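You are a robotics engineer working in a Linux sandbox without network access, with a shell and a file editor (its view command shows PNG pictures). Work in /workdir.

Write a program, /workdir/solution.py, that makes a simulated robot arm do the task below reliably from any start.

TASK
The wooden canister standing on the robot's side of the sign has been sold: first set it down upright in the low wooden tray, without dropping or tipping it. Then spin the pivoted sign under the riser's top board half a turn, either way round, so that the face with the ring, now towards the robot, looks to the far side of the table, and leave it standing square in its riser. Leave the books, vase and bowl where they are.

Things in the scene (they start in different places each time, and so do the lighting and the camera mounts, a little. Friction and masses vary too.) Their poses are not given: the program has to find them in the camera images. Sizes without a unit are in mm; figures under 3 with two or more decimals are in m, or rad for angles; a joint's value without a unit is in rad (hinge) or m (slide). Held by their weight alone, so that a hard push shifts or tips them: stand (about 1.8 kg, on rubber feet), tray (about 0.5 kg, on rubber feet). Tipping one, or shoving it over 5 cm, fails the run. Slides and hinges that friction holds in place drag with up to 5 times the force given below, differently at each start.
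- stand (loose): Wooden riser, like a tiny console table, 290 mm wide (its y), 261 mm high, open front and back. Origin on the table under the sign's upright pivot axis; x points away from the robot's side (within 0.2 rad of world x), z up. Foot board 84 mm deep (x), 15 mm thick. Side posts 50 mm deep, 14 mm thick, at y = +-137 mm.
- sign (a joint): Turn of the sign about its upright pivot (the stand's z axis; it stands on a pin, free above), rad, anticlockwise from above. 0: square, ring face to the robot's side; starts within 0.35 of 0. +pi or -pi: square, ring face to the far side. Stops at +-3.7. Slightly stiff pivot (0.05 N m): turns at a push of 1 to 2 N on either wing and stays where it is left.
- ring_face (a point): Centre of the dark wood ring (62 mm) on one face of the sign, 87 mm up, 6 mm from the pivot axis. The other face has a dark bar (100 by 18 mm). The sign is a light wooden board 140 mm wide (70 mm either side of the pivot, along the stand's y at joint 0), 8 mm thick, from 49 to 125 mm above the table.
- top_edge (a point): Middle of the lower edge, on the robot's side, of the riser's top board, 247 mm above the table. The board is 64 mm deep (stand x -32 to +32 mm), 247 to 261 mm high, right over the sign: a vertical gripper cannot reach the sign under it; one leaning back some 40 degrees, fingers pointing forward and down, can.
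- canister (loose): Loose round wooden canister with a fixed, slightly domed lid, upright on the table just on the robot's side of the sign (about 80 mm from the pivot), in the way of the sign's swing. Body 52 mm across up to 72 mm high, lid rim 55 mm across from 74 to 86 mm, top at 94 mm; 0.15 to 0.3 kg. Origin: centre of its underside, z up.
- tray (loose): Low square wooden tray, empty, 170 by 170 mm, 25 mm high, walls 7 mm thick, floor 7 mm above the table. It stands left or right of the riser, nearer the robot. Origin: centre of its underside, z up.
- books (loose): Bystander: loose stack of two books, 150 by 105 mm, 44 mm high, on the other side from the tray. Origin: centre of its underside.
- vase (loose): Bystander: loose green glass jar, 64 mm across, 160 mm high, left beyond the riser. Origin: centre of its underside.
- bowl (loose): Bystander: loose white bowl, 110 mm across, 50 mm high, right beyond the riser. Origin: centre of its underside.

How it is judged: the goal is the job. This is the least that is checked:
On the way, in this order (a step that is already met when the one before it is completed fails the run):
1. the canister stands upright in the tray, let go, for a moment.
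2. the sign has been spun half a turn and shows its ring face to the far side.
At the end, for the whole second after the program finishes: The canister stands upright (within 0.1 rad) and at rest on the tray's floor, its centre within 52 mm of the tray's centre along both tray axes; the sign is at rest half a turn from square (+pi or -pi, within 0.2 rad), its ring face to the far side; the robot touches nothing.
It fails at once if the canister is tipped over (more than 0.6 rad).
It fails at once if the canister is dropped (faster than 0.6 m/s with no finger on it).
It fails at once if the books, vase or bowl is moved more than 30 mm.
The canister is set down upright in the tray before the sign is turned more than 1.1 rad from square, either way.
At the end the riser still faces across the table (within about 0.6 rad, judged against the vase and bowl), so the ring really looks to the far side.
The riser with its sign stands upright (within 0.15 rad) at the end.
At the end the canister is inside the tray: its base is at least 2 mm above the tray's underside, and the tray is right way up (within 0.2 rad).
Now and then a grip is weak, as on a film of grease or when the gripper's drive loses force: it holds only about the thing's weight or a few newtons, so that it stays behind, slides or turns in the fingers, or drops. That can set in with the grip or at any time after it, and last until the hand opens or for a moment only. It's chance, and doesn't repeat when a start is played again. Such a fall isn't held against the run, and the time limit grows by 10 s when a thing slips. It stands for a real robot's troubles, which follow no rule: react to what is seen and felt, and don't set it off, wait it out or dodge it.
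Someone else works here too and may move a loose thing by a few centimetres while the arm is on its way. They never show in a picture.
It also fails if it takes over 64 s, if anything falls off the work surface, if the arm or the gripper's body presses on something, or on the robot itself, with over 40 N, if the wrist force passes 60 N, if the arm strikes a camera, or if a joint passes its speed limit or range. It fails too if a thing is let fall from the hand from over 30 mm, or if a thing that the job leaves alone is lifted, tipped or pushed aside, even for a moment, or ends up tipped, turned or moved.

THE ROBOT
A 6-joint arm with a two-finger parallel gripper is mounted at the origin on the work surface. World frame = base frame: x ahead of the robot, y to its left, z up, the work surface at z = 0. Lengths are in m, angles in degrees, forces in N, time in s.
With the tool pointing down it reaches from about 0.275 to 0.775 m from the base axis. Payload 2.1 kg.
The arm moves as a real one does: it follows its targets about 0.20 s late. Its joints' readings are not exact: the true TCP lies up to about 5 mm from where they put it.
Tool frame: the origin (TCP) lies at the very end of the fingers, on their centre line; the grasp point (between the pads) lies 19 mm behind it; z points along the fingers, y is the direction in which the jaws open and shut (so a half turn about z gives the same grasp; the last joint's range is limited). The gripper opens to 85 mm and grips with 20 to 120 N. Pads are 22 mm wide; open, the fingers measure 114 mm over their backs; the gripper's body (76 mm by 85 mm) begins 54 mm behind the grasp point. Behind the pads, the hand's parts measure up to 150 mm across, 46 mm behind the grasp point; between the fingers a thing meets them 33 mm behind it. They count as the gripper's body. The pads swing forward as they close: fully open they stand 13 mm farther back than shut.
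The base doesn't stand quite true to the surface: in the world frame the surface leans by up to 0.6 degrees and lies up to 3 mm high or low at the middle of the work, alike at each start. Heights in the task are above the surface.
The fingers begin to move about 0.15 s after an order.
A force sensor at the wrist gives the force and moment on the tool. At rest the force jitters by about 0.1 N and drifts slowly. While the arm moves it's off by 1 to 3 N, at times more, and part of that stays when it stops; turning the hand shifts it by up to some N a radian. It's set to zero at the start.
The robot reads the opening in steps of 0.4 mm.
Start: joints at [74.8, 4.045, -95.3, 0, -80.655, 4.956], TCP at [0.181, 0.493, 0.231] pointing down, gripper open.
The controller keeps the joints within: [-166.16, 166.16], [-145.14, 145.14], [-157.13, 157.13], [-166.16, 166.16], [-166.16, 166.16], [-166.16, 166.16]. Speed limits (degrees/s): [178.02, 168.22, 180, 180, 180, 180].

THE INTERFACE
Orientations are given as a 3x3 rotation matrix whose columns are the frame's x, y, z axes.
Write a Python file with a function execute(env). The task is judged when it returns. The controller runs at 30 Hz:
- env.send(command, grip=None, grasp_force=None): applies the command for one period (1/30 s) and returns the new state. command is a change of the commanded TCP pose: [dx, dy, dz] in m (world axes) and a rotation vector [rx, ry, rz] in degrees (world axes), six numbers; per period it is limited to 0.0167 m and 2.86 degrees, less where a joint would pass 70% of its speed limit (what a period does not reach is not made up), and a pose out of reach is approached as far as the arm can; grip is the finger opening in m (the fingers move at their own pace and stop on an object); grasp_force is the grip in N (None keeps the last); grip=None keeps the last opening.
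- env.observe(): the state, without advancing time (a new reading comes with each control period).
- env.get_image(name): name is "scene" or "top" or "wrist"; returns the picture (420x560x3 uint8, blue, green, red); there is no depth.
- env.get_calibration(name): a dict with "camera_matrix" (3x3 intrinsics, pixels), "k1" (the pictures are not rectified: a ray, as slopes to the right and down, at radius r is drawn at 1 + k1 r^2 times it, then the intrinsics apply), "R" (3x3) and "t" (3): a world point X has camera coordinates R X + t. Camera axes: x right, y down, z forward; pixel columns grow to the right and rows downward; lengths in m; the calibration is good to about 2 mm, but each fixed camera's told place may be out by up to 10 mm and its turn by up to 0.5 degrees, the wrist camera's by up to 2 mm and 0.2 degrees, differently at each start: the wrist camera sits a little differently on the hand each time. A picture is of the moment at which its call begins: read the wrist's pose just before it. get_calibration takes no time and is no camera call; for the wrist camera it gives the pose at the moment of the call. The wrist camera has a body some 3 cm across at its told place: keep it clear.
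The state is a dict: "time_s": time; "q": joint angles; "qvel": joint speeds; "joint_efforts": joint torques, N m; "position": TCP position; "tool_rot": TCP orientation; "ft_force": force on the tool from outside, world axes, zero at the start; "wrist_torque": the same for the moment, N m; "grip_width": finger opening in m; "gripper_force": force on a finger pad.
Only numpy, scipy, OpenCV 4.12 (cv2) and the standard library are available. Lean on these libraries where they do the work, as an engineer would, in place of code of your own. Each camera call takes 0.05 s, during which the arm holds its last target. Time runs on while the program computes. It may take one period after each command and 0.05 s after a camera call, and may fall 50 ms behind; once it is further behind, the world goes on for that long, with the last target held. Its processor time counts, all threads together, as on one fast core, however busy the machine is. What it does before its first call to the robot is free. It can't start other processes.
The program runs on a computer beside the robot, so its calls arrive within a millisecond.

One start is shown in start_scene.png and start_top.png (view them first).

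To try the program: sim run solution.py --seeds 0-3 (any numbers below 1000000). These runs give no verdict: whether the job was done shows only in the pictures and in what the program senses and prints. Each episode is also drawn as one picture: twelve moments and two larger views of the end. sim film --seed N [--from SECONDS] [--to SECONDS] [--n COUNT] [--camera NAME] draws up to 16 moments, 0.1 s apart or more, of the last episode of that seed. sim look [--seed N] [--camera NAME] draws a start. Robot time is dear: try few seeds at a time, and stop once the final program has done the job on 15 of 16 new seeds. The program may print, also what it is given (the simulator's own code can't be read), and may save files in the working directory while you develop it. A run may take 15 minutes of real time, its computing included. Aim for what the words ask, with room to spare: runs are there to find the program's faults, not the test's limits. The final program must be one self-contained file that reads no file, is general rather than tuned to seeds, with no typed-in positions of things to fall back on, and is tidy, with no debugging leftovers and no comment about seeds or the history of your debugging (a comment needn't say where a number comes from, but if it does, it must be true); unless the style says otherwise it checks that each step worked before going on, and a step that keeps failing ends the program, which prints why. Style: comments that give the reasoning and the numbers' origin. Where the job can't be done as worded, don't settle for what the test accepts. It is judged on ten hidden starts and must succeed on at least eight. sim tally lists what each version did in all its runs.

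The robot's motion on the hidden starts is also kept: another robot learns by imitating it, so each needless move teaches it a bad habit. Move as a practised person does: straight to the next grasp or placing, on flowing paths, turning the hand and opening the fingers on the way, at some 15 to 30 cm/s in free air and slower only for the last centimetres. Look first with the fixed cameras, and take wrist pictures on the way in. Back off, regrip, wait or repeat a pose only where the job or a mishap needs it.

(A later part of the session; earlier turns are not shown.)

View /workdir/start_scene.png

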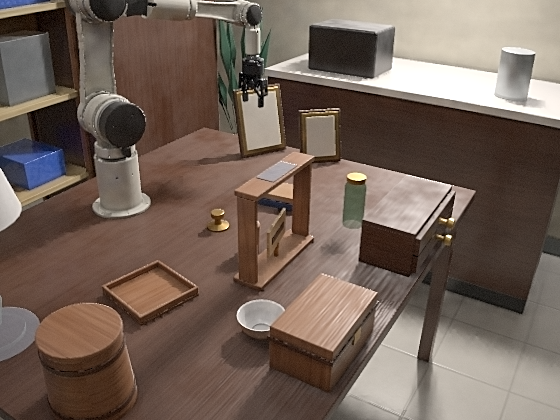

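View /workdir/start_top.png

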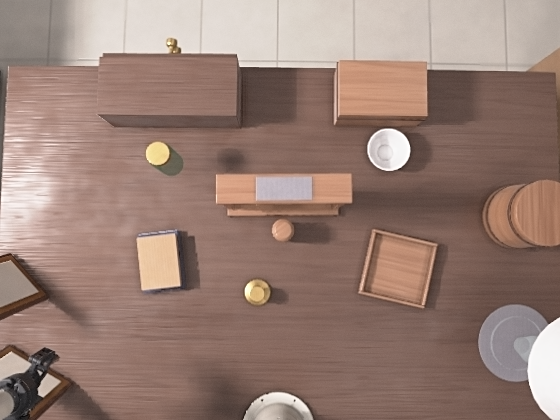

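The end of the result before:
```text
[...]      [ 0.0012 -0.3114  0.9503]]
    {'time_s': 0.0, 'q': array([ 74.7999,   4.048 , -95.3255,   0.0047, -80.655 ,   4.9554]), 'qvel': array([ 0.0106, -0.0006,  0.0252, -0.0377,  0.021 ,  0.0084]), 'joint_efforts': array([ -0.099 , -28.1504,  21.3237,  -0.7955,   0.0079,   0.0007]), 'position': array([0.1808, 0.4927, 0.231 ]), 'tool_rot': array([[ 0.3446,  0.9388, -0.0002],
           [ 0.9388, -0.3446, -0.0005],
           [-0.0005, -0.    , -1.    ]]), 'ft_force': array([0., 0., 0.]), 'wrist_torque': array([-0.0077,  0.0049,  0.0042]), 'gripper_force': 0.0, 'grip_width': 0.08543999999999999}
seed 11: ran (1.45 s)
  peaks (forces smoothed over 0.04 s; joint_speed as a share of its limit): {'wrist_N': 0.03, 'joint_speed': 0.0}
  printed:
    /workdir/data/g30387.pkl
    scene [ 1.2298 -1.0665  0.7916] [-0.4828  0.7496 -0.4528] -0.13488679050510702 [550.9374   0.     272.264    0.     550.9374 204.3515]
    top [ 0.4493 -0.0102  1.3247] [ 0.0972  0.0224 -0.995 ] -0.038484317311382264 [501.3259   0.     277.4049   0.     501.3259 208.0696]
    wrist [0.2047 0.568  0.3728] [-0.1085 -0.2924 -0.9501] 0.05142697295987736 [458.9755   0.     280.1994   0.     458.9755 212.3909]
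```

```bash
cd /workdir; i=0; for n in 44688 83542 35566 73788 54658 42925 17224 87414 50963 70409 6383 30387; do mv data/g$n.pkl data/s$i.pkl; i=$((i+1)); done
cat > m.py <<'E'
import pickle,cv2,numpy as np
D=[pickle.load(open(f'data/s{i}.pkl','rb')) for i in range(12)]
t=[cv2.resize(d['top'][1][110:350,100:480],None,fx=1.5,fy=1.5,interpolation=cv2.INTER_CUBIC) for d in D]
cv2.imwrite('pics/m_top.png',np.vstack([np.hstack(t[i:i+3]) for i in range(0,12,3)]))
t=[cv2.resize(d['scene'][1][120:350,80:400],None,fx=1.7,fy=1.7,interpolation=cv2.INTER_CUBIC) for d in D]
cv2.imwrite('pics/m_scene.png',np.vstack([np.hstack(t[i:i+3]) for i in range(0,12,3)]))
cv2.imwrite('pics/w.png',D[0]['wrist'][1])
E
python3 m.py
```

View /workdir/pics/m_top.png

View /workdir/pics/m_scene.png

View /workdir/pics/w.png

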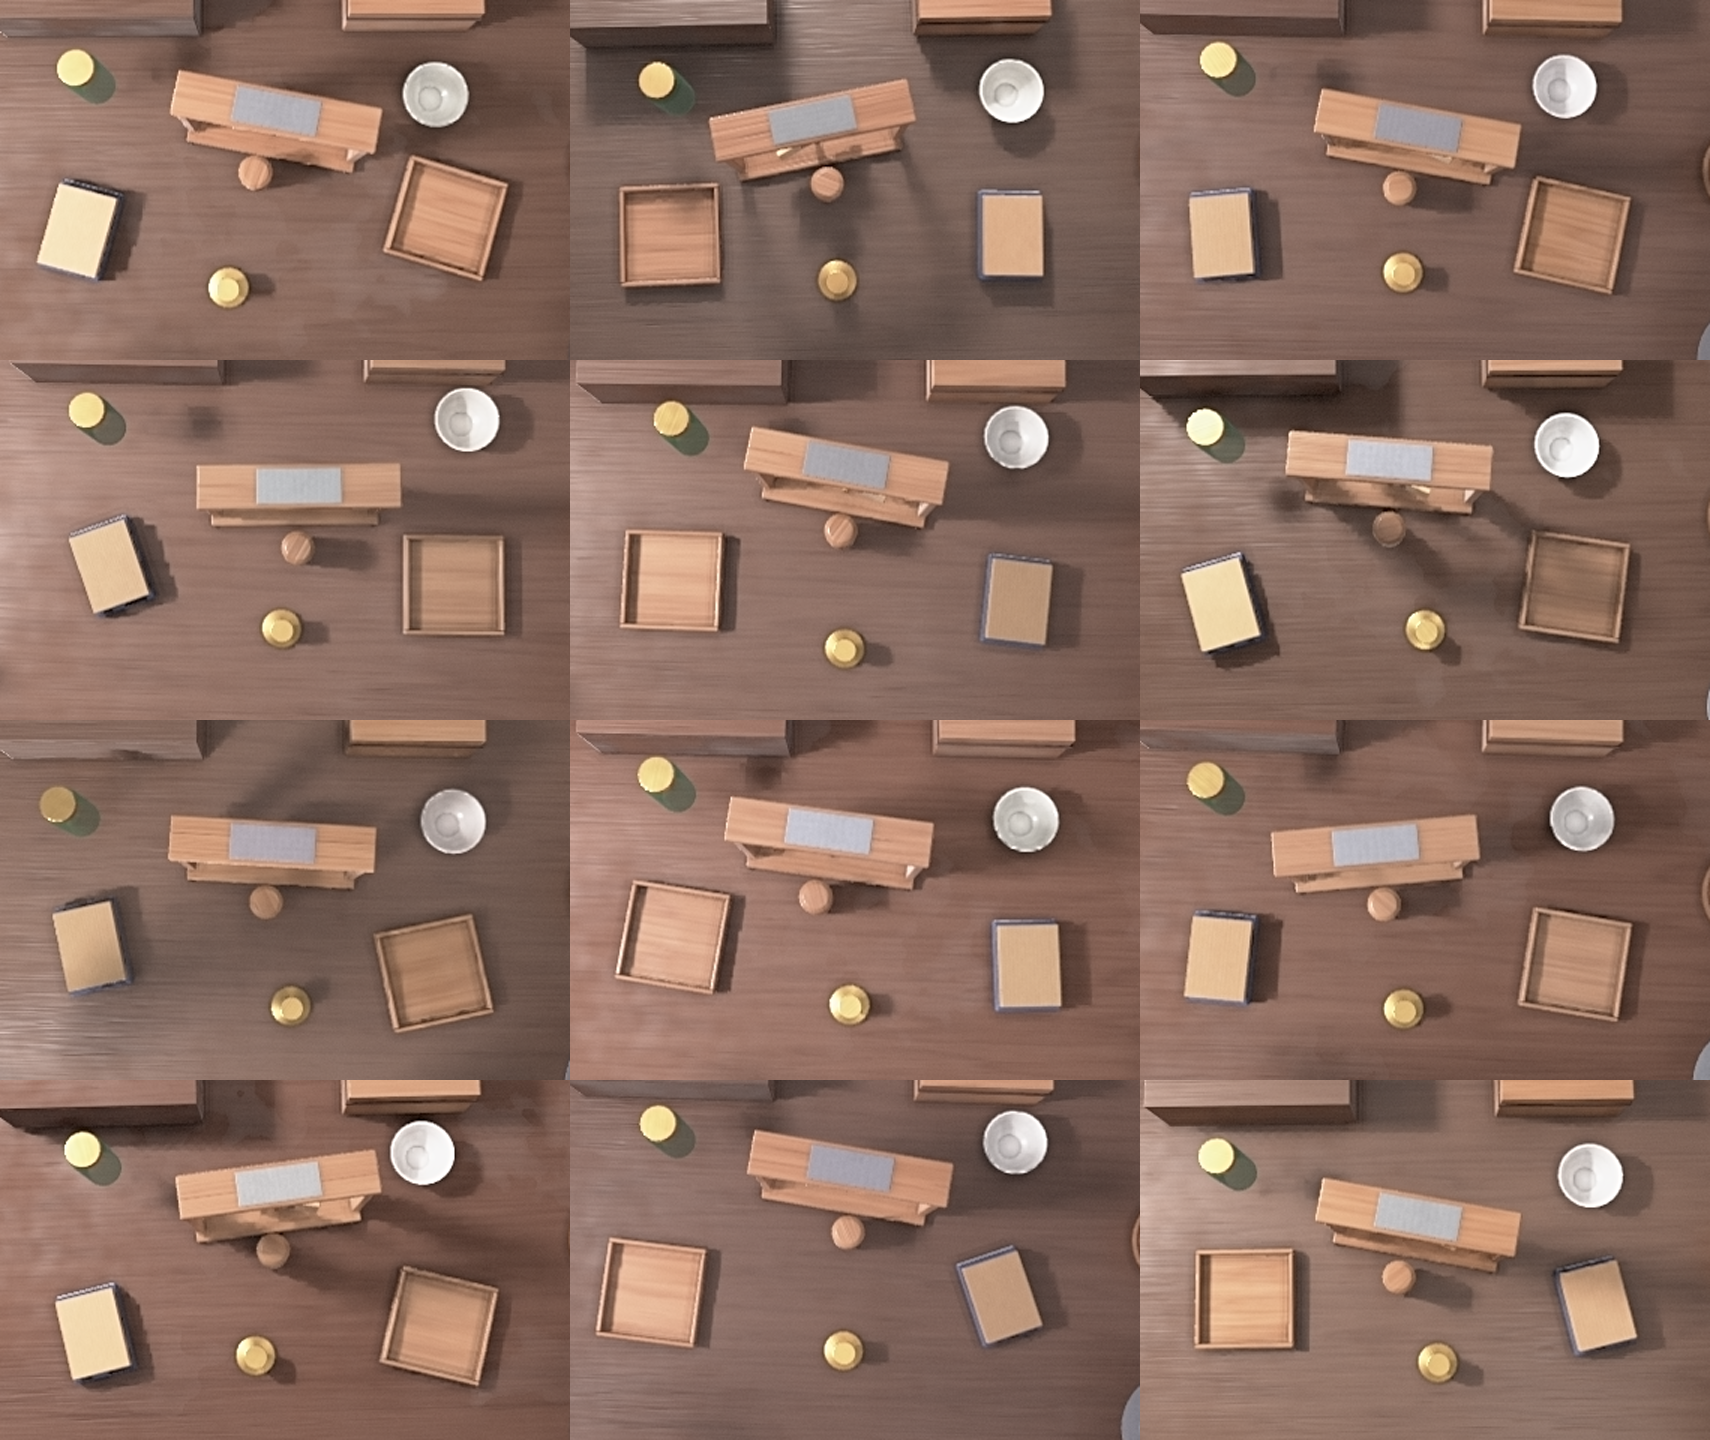

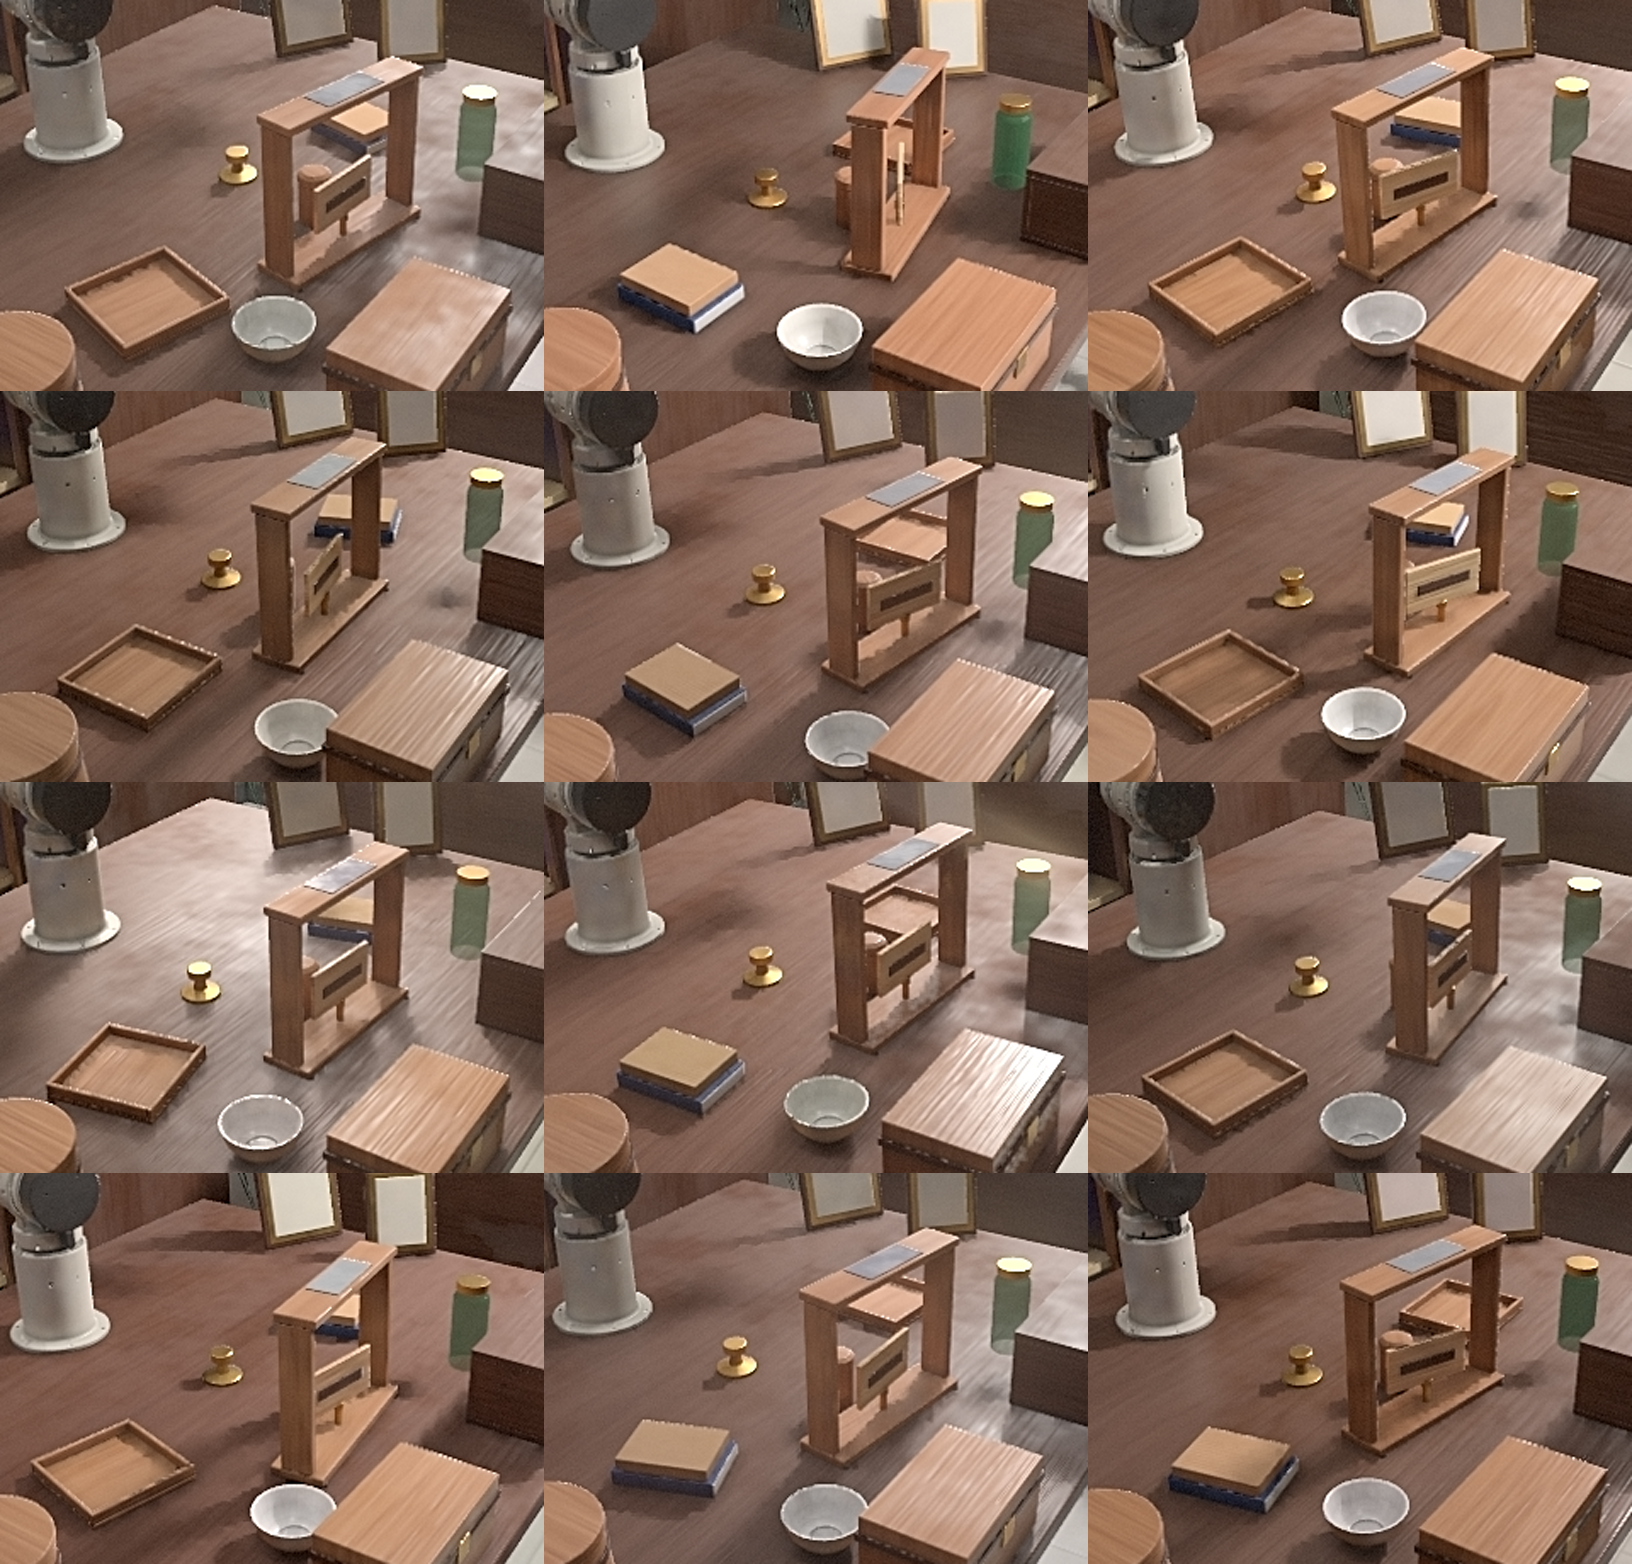

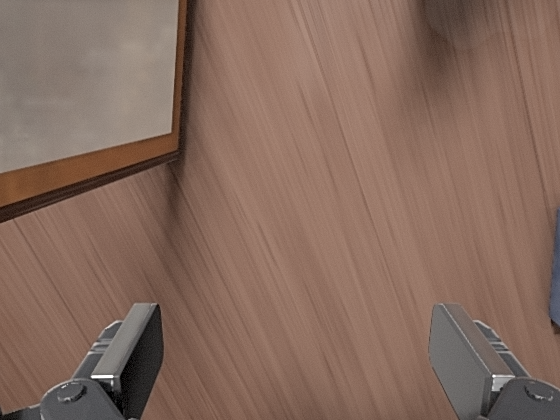

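```bash
cd /workdir; cat > v0.py <<'E'
import pickle,cv2,numpy as np,time
def project(c,P):
    Q=P@np.array(c['R']).T+c['t']; u=Q[...,:2]/Q[...,2:]
    u=u*(1+c['k1']*(u**2).sum(-1,keepdims=True)); K=np.array(c['camera_matrix'])
    return u*[K[0,0],K[1,1]]+K[:2,2]
def ortho(c,img,z,x0,x1,y0,y1,res):
    X,Y=np.meshgrid(np.arange(x1,x0,-res),np.arange(y1,y0,-res),indexing='ij')
    uv=project(c,np.stack([X,Y,np.full_like(X,z)],-1)).astype(np.float32)
    return cv2.remap(img,uv,None,cv2.INTER_CUBIC)
D=[pickle.load(open(f'data/s{i}.pkl','rb')) for i in range(12)]
o=[]
for i in (1,5,6,9):
  row=[]
  for z in (.261,.025):
    a=ortho(*D[i]['top'],z,.25,.75,-.45,.45,.001)
    for x in range(50,500,100): cv2.line(a,(0,x),(900,x),(0,255,0),1)
    for y in range(50,900,100): cv2.line(a,(y,0),(y,500),(0,255,0),1)
    row.append(a)
  o.append(np.hstack(row))
cv2.imwrite('pics/o.png',np.vstack(o))
o=[]
for d in D:
    f=d['top'][1][110:350,100:480].astype(np.float32)+5
    w=np.log(f[...,2]/f[...,0]); o.append(cv2.resize(np.clip(w*300,0,255).astype(np.uint8),None,fx=1.5,fy=1.5))
cv2.imwrite('pics/o2.png',np.vstack([np.hstack(o[i:i+3]) for i in range(0,12,3)]))
E
python3 v0.py
```

View /workdir/pics/o.png

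View /workdir/pics/o2.png

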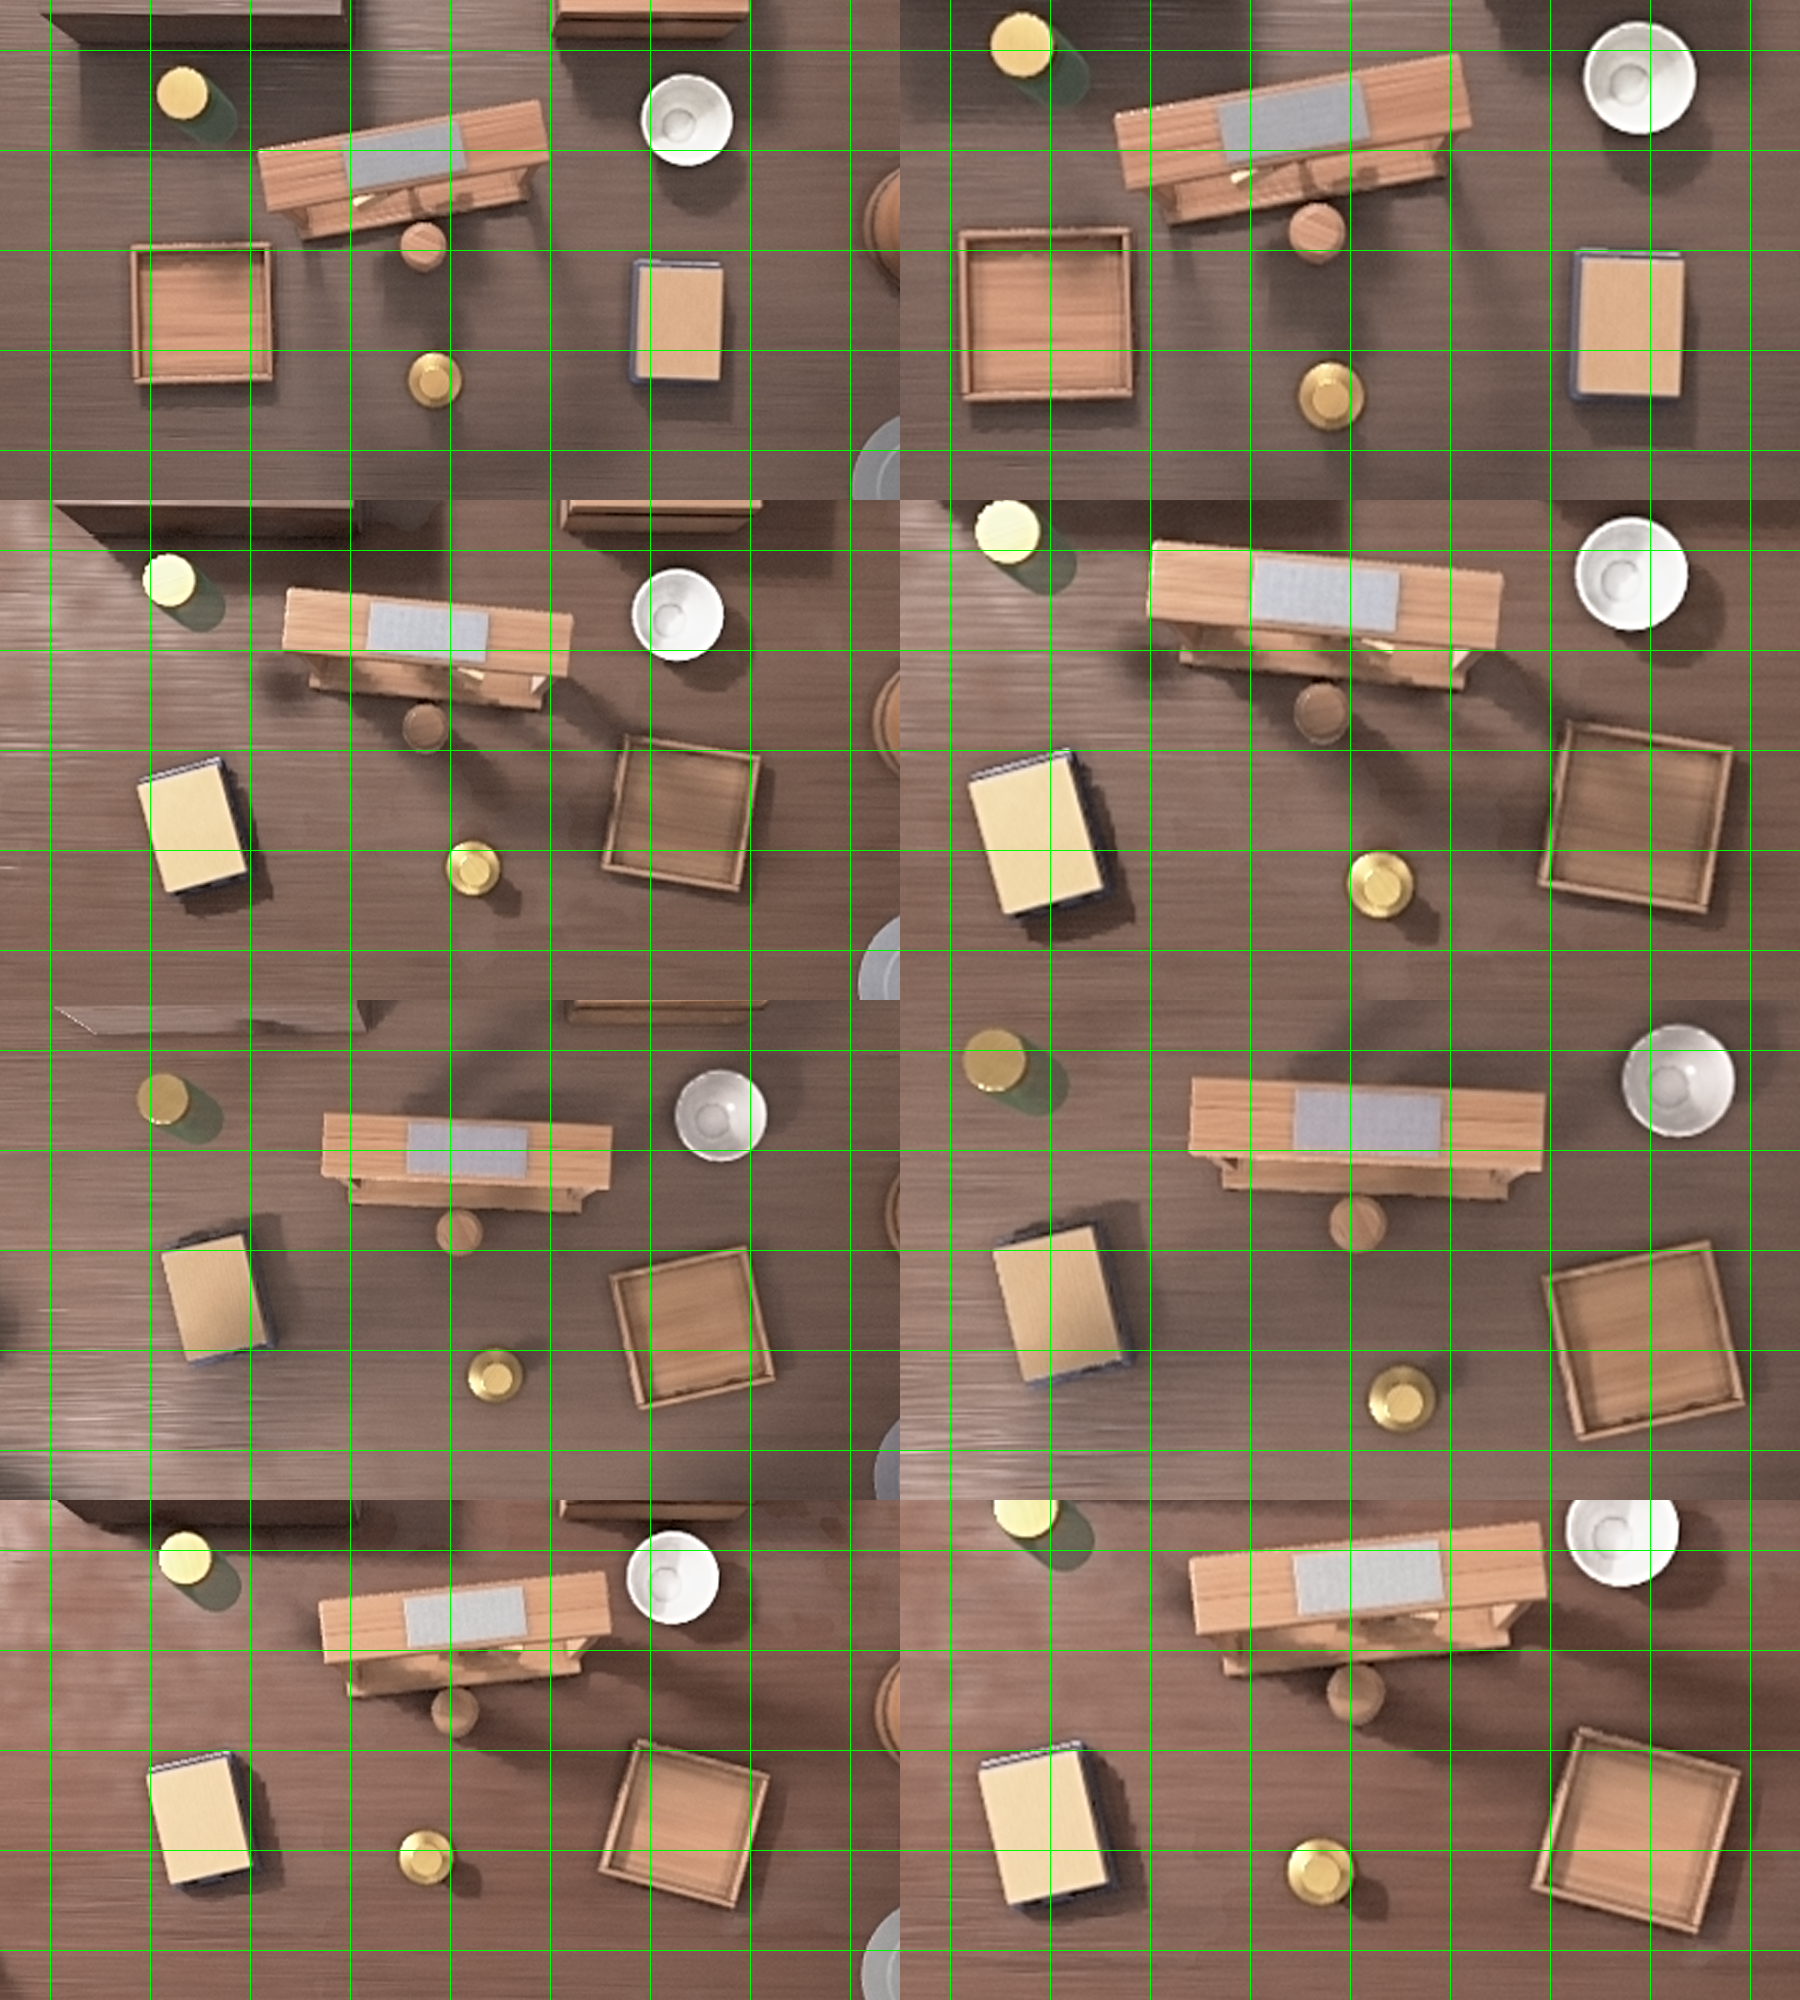

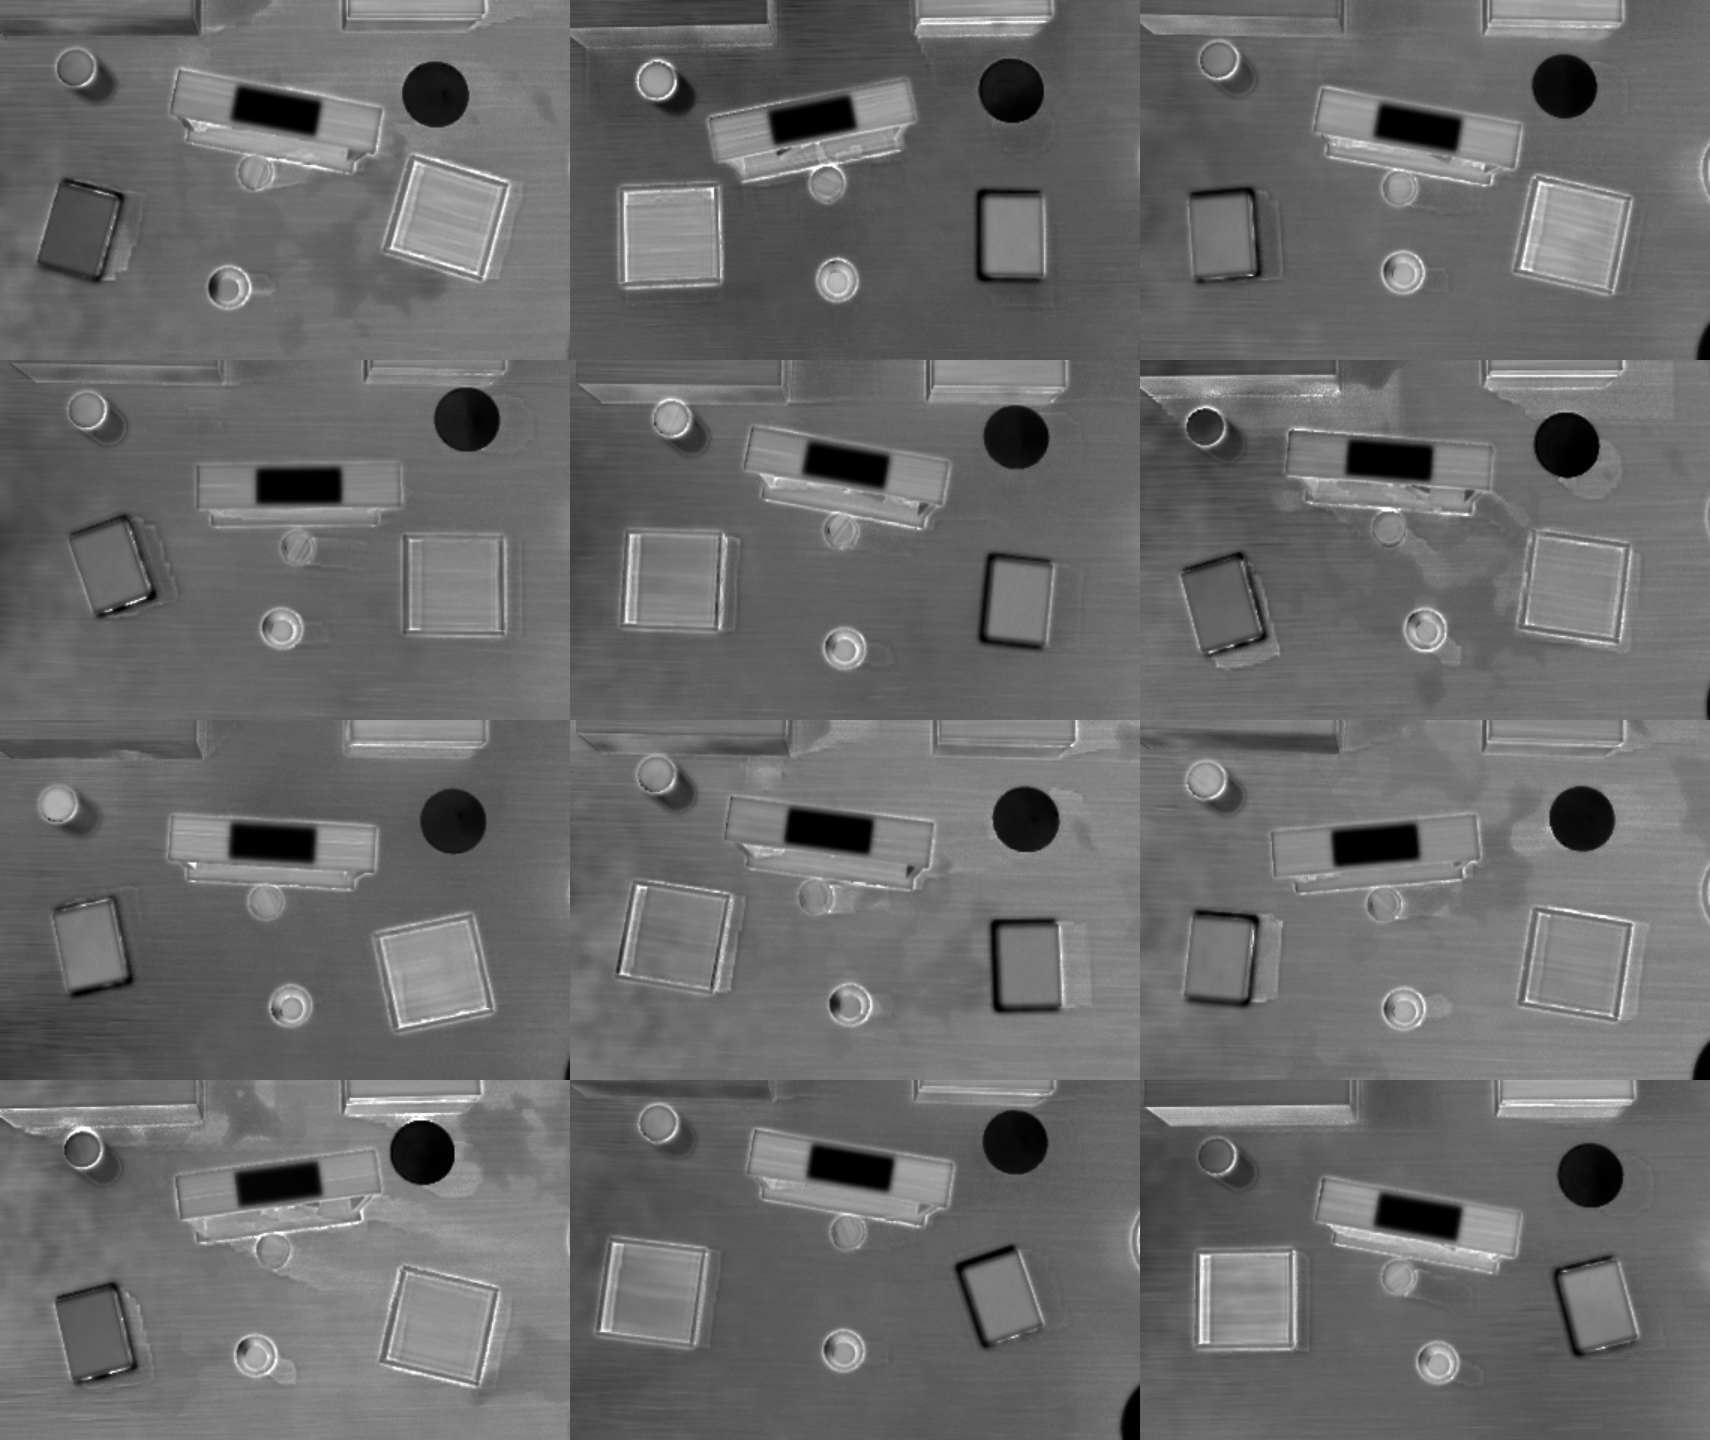

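```bash
cd /workdir; cat > ex.py <<'E'
import numpy as np, cv2, pickle
from scipy.spatial.transform import Rotation as Ro
def tool(lean,yaw):
    return Ro.from_euler('z',yaw,degrees=True)*Ro.from_euler('y',-lean,degrees=True)*Ro.from_matrix(np.diag([1.,-1,-1]))
def execute(env):
    s=env.observe(); p=np.array(s['position']); R=Ro.from_matrix(s['tool_rot']); log=[]; pics=[]
    def go(p1,R1,T,grip=None):
        nonlocal p,R,s
        p0,R0=p.copy(),R; n=int(T*30); rv=(R1*R0.inv()).as_rotvec()
        for i in range(1,n+12):
            u=min(1,i/n); u=u*u*(3-2*u)
            pn=p0+(np.array(p1)-p0)*u; Rn=Ro.from_rotvec(rv*u)*R0
            s=env.send(np.r_[pn-p,(Rn*R.inv()).as_rotvec(degrees=True)],grip=grip); p,R=pn,Rn; log.append((s,p,R.as_matrix()))
        print(np.round(s['q'],1),np.round(s['position']-p,4),np.round(s['ft_force'],1))
        pics.append({n:(env.get_calibration(n),env.get_image(n)) for n in ('wrist','scene','top')})
        pickle.dump((log,pics),open('/workdir/data/ex.pkl','wb'))
    go([.42,.1,.2],tool(25,10),2.5)
    go([.44,-.01,.16],tool(30,0),1.2)
    go([.48,-.01,.12],tool(30,0),1)
    go([.42,-.25,.14],tool(30,-25),2,0.0)
    go([.48,-.06,.15],tool(40,0),2)
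    go([.50,-.06,.14],tool(48,0),1)
E
sim run ex.py --seeds 6; ls pics
cat > kin.py <<'E'
import pickle,numpy as np,cv2
log,pics=pickle.load(open('data/ex.pkl','rb'))
cv2.imwrite('pics/a.png',np.vstack([np.hstack([p[n][1] for n in ('wrist','scene','top')]) for p in pics[:6]]))
E
python3 kin.py
```

View /workdir/pics/a.png

```text
seed 6: ran (14.1 s)
  peaks (forces smoothed over 0.04 s; joint_speed as a share of its limit): {'wrist_N': 0.37, 'joint_speed': 0.2}
  printed:
    [  23.8  -36.9 -136.1   -6.9  -56.5   16.3] [-0.0001  0.0008  0.0004] [ 3.2 -3.8  2.5]
    [   7.4  -38.5 -143.    -5.1  -45.8    9.9] [0.0001 0.0008 0.0005] [ 3.5 -4.7  3. ]
    [   6.4  -25.2 -139.6   -5.4  -35.8    9.9] [0.0001 0.0002 0.0008] [ 3.2 -4.7  2.8]
    [ -25.6  -24.8 -136.2    0.5  -38.5   -0.9] [0.0003 0.0007 0.0003] [ 3.  -6.8  3. ]
    [  -3.1  -34.9 -145.     3.9  -30.    -5.8] [-0.     -0.0002  0.0002] [ 2.9 -5.1  3.9]
    [  -3.3  -33.3 -148.7    8.5  -16.8  -10.4] [0.0001 0.0002 0.0005] [ 2.7 -4.9  4.8]
seed 6 drawn, picture: /workdir/pics/film_13_6.png
1 run
film_13_6.png
look_1.png
look_2.png
m_scene.png
m_top.png
o.png
o2.png
w.png
```

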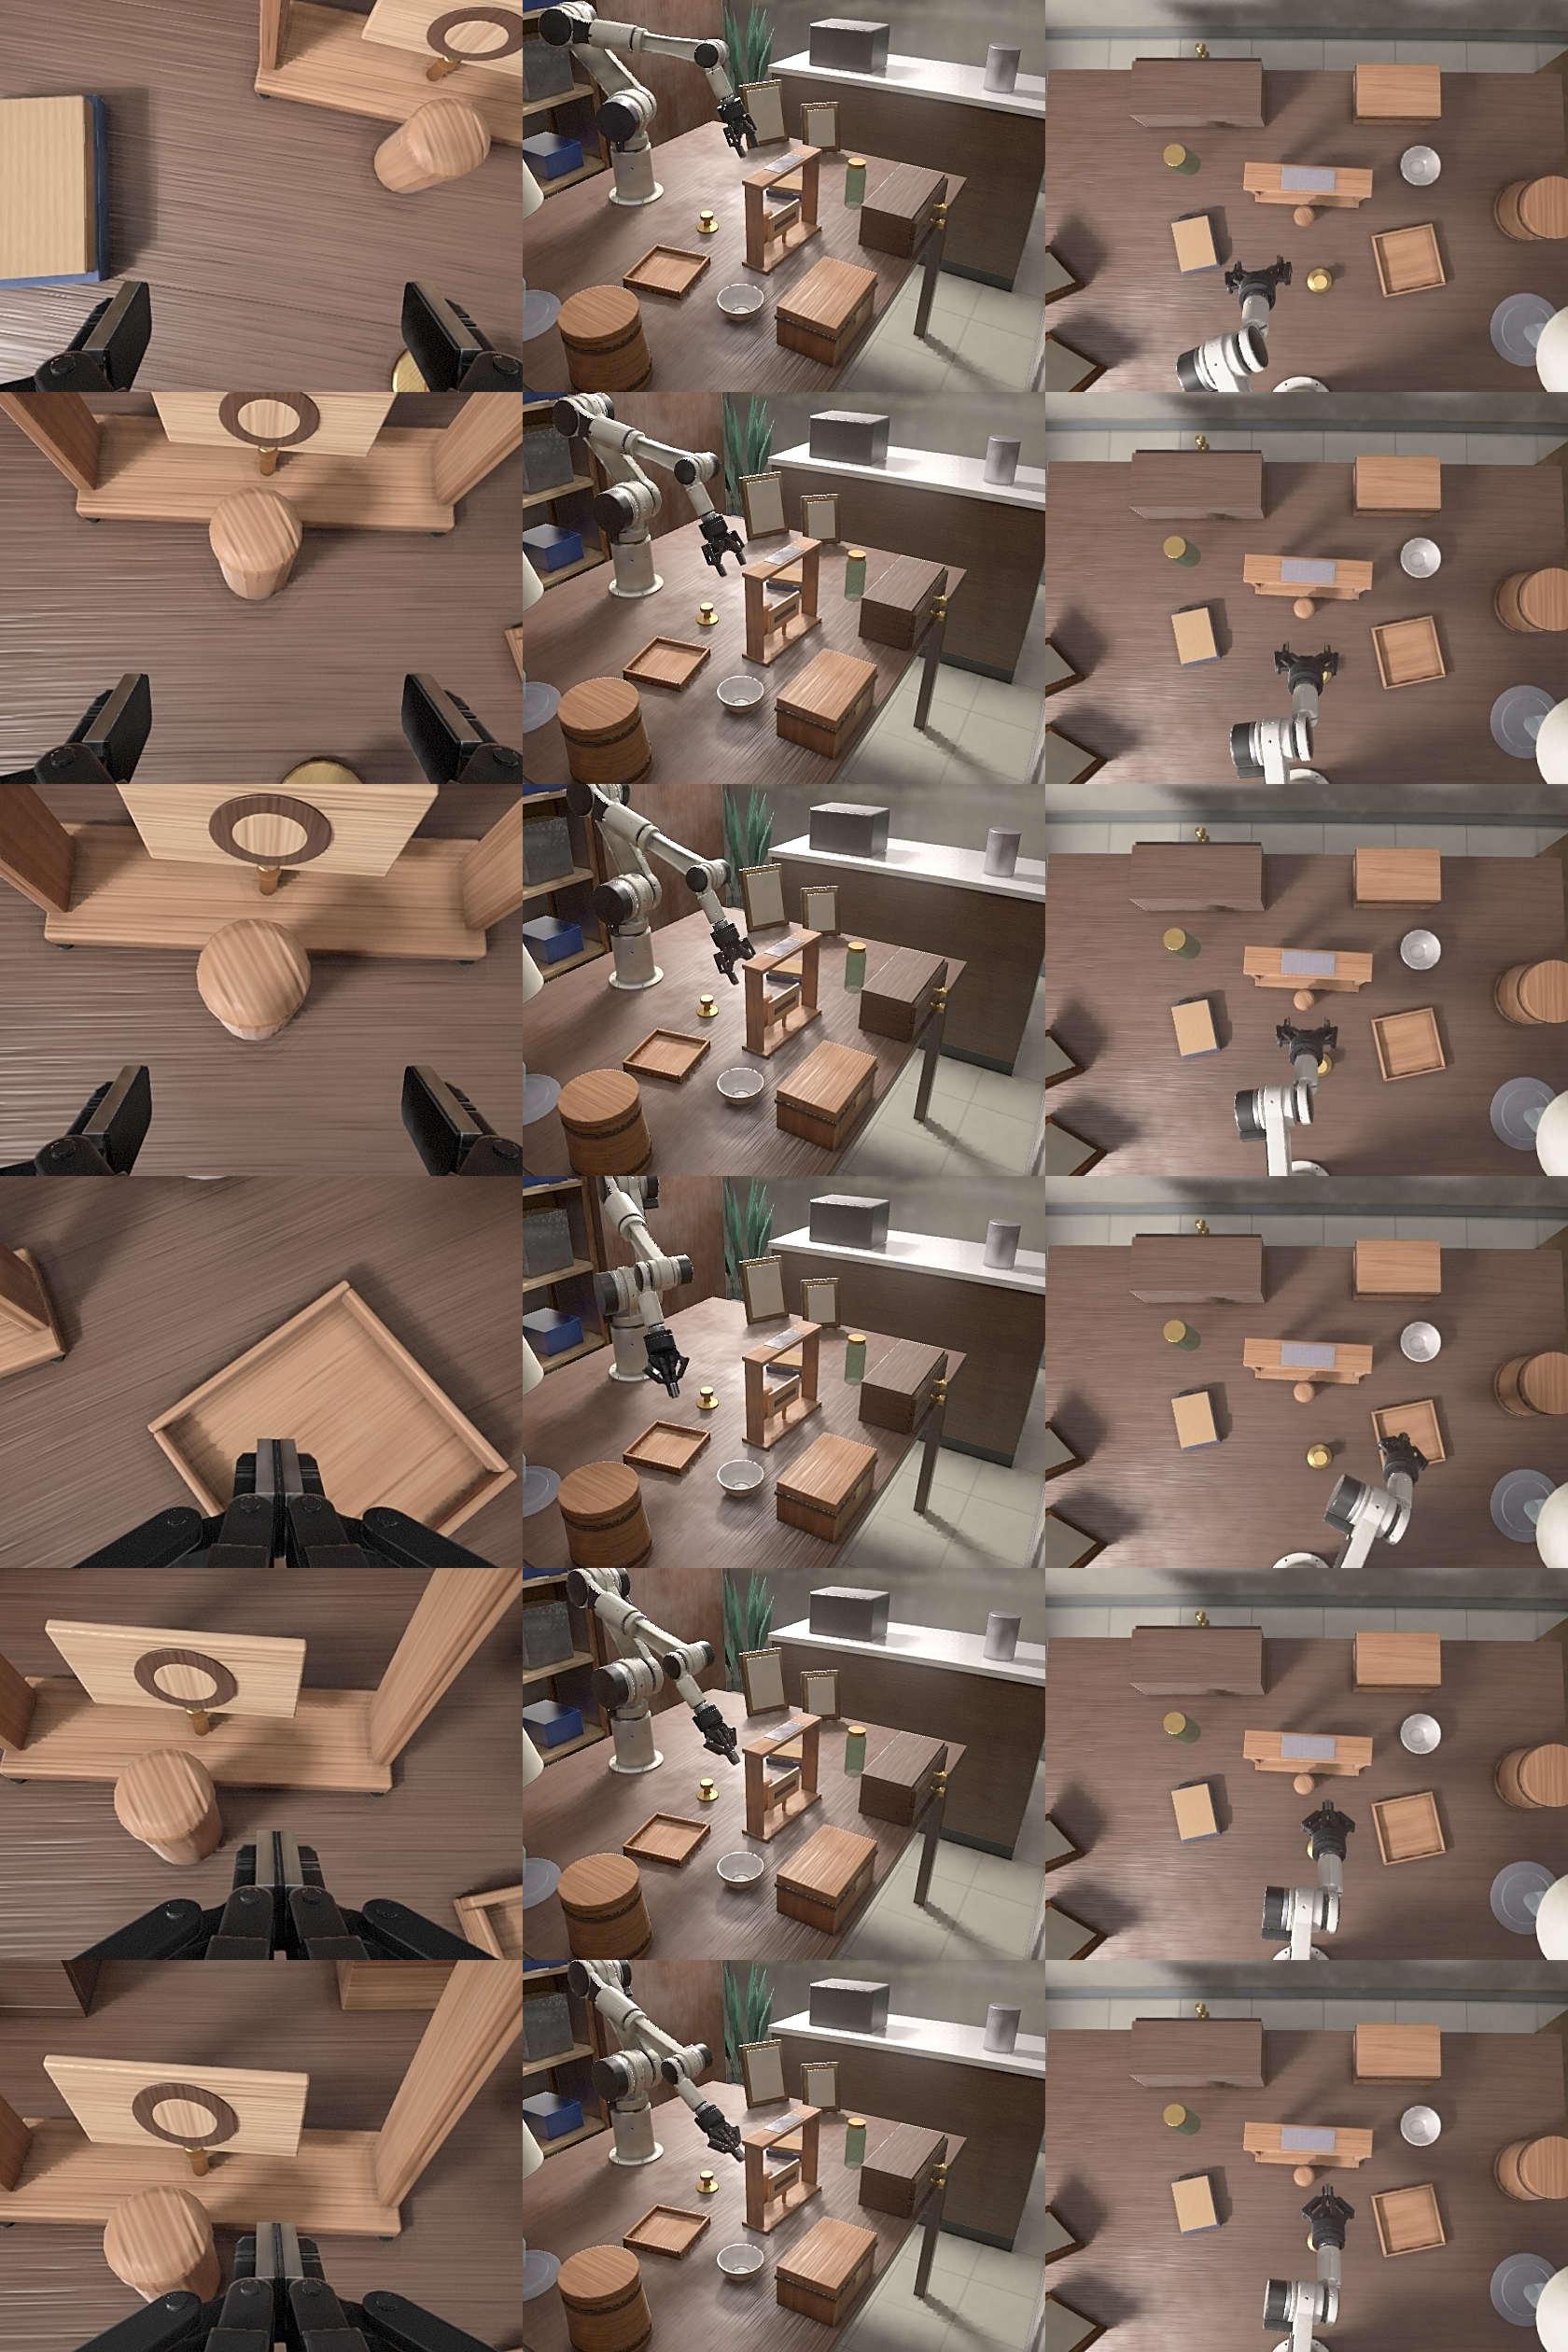

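```bash
cd /workdir; cat > kin.py <<'E'
import pickle,numpy as np
from scipy.spatial.transform import Rotation as Ro
from scipy.optimize import least_squares
def rot(a,q): return Ro.from_rotvec(np.outer(np.atleast_1d(q),a)).as_matrix()
def fk(q,g,sg):
    q=np.radians(np.atleast_2d(q))*sg; R=np.tile(np.eye(3),(len(q),1,1)); p=np.zeros((len(q),3))
    offs=[[0,0,0],[g[0],0,g[1]],[0,0,g[2]],[g[3],g[4],0],[0,0,g[5]],[g[6],g[7],0]]
    for i,a in enumerate('zyyzyz'):
        p=p+R@np.array(offs[i],float); R=R@rot([0,1,0] if a=='y' else [0,0,1],q[:,i])
    return p+R@np.array([0,0,g[8]]),R
if __name__=='__main__':
  log,pics=pickle.load(open('data/ex.pkl','rb'))
  q=np.array([l[0]['q'] for l in log]);P=np.array([l[0]['position'] for l in log]);T=np.array([l[0]['tool_rot'] for l in log])
  import itertools
  for s in itertools.product([1,-1],repeat=5):
    sg=np.r_[1,s]; _,R=fk(q,np.zeros(9),sg); E=R.transpose(0,2,1)@T
    if E.std(0).max()<.01:
        r=least_squares(lambda g:(fk(q,g,sg)[0]-P).ravel(),np.zeros(9))
        print(sg,E.mean(0).round(3),r.x.round(4),np.abs(r.fun).max())
  C=np.array([l[1] for l in log])
  for k in range(3,9): print(k,np.abs(P[k:]-C[:-k]).max())
E
python3 kin.py
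```

```text
[ 1  1 -1  1 -1  1] [[-1. -0. -0.]
 [ 0. -1.  0.]
 [-0.  0.  1.]] [ 0.      0.291   0.3464 -0.      0.0087  0.5053  0.     -0.054   0.3232] 5.828670879282072e-16
3 0.02077571602090228
4 0.013003017914405945
5 0.005358625314246301
6 0.003230882529204837
7 0.010726540772723447
8 0.018478722261424274
```

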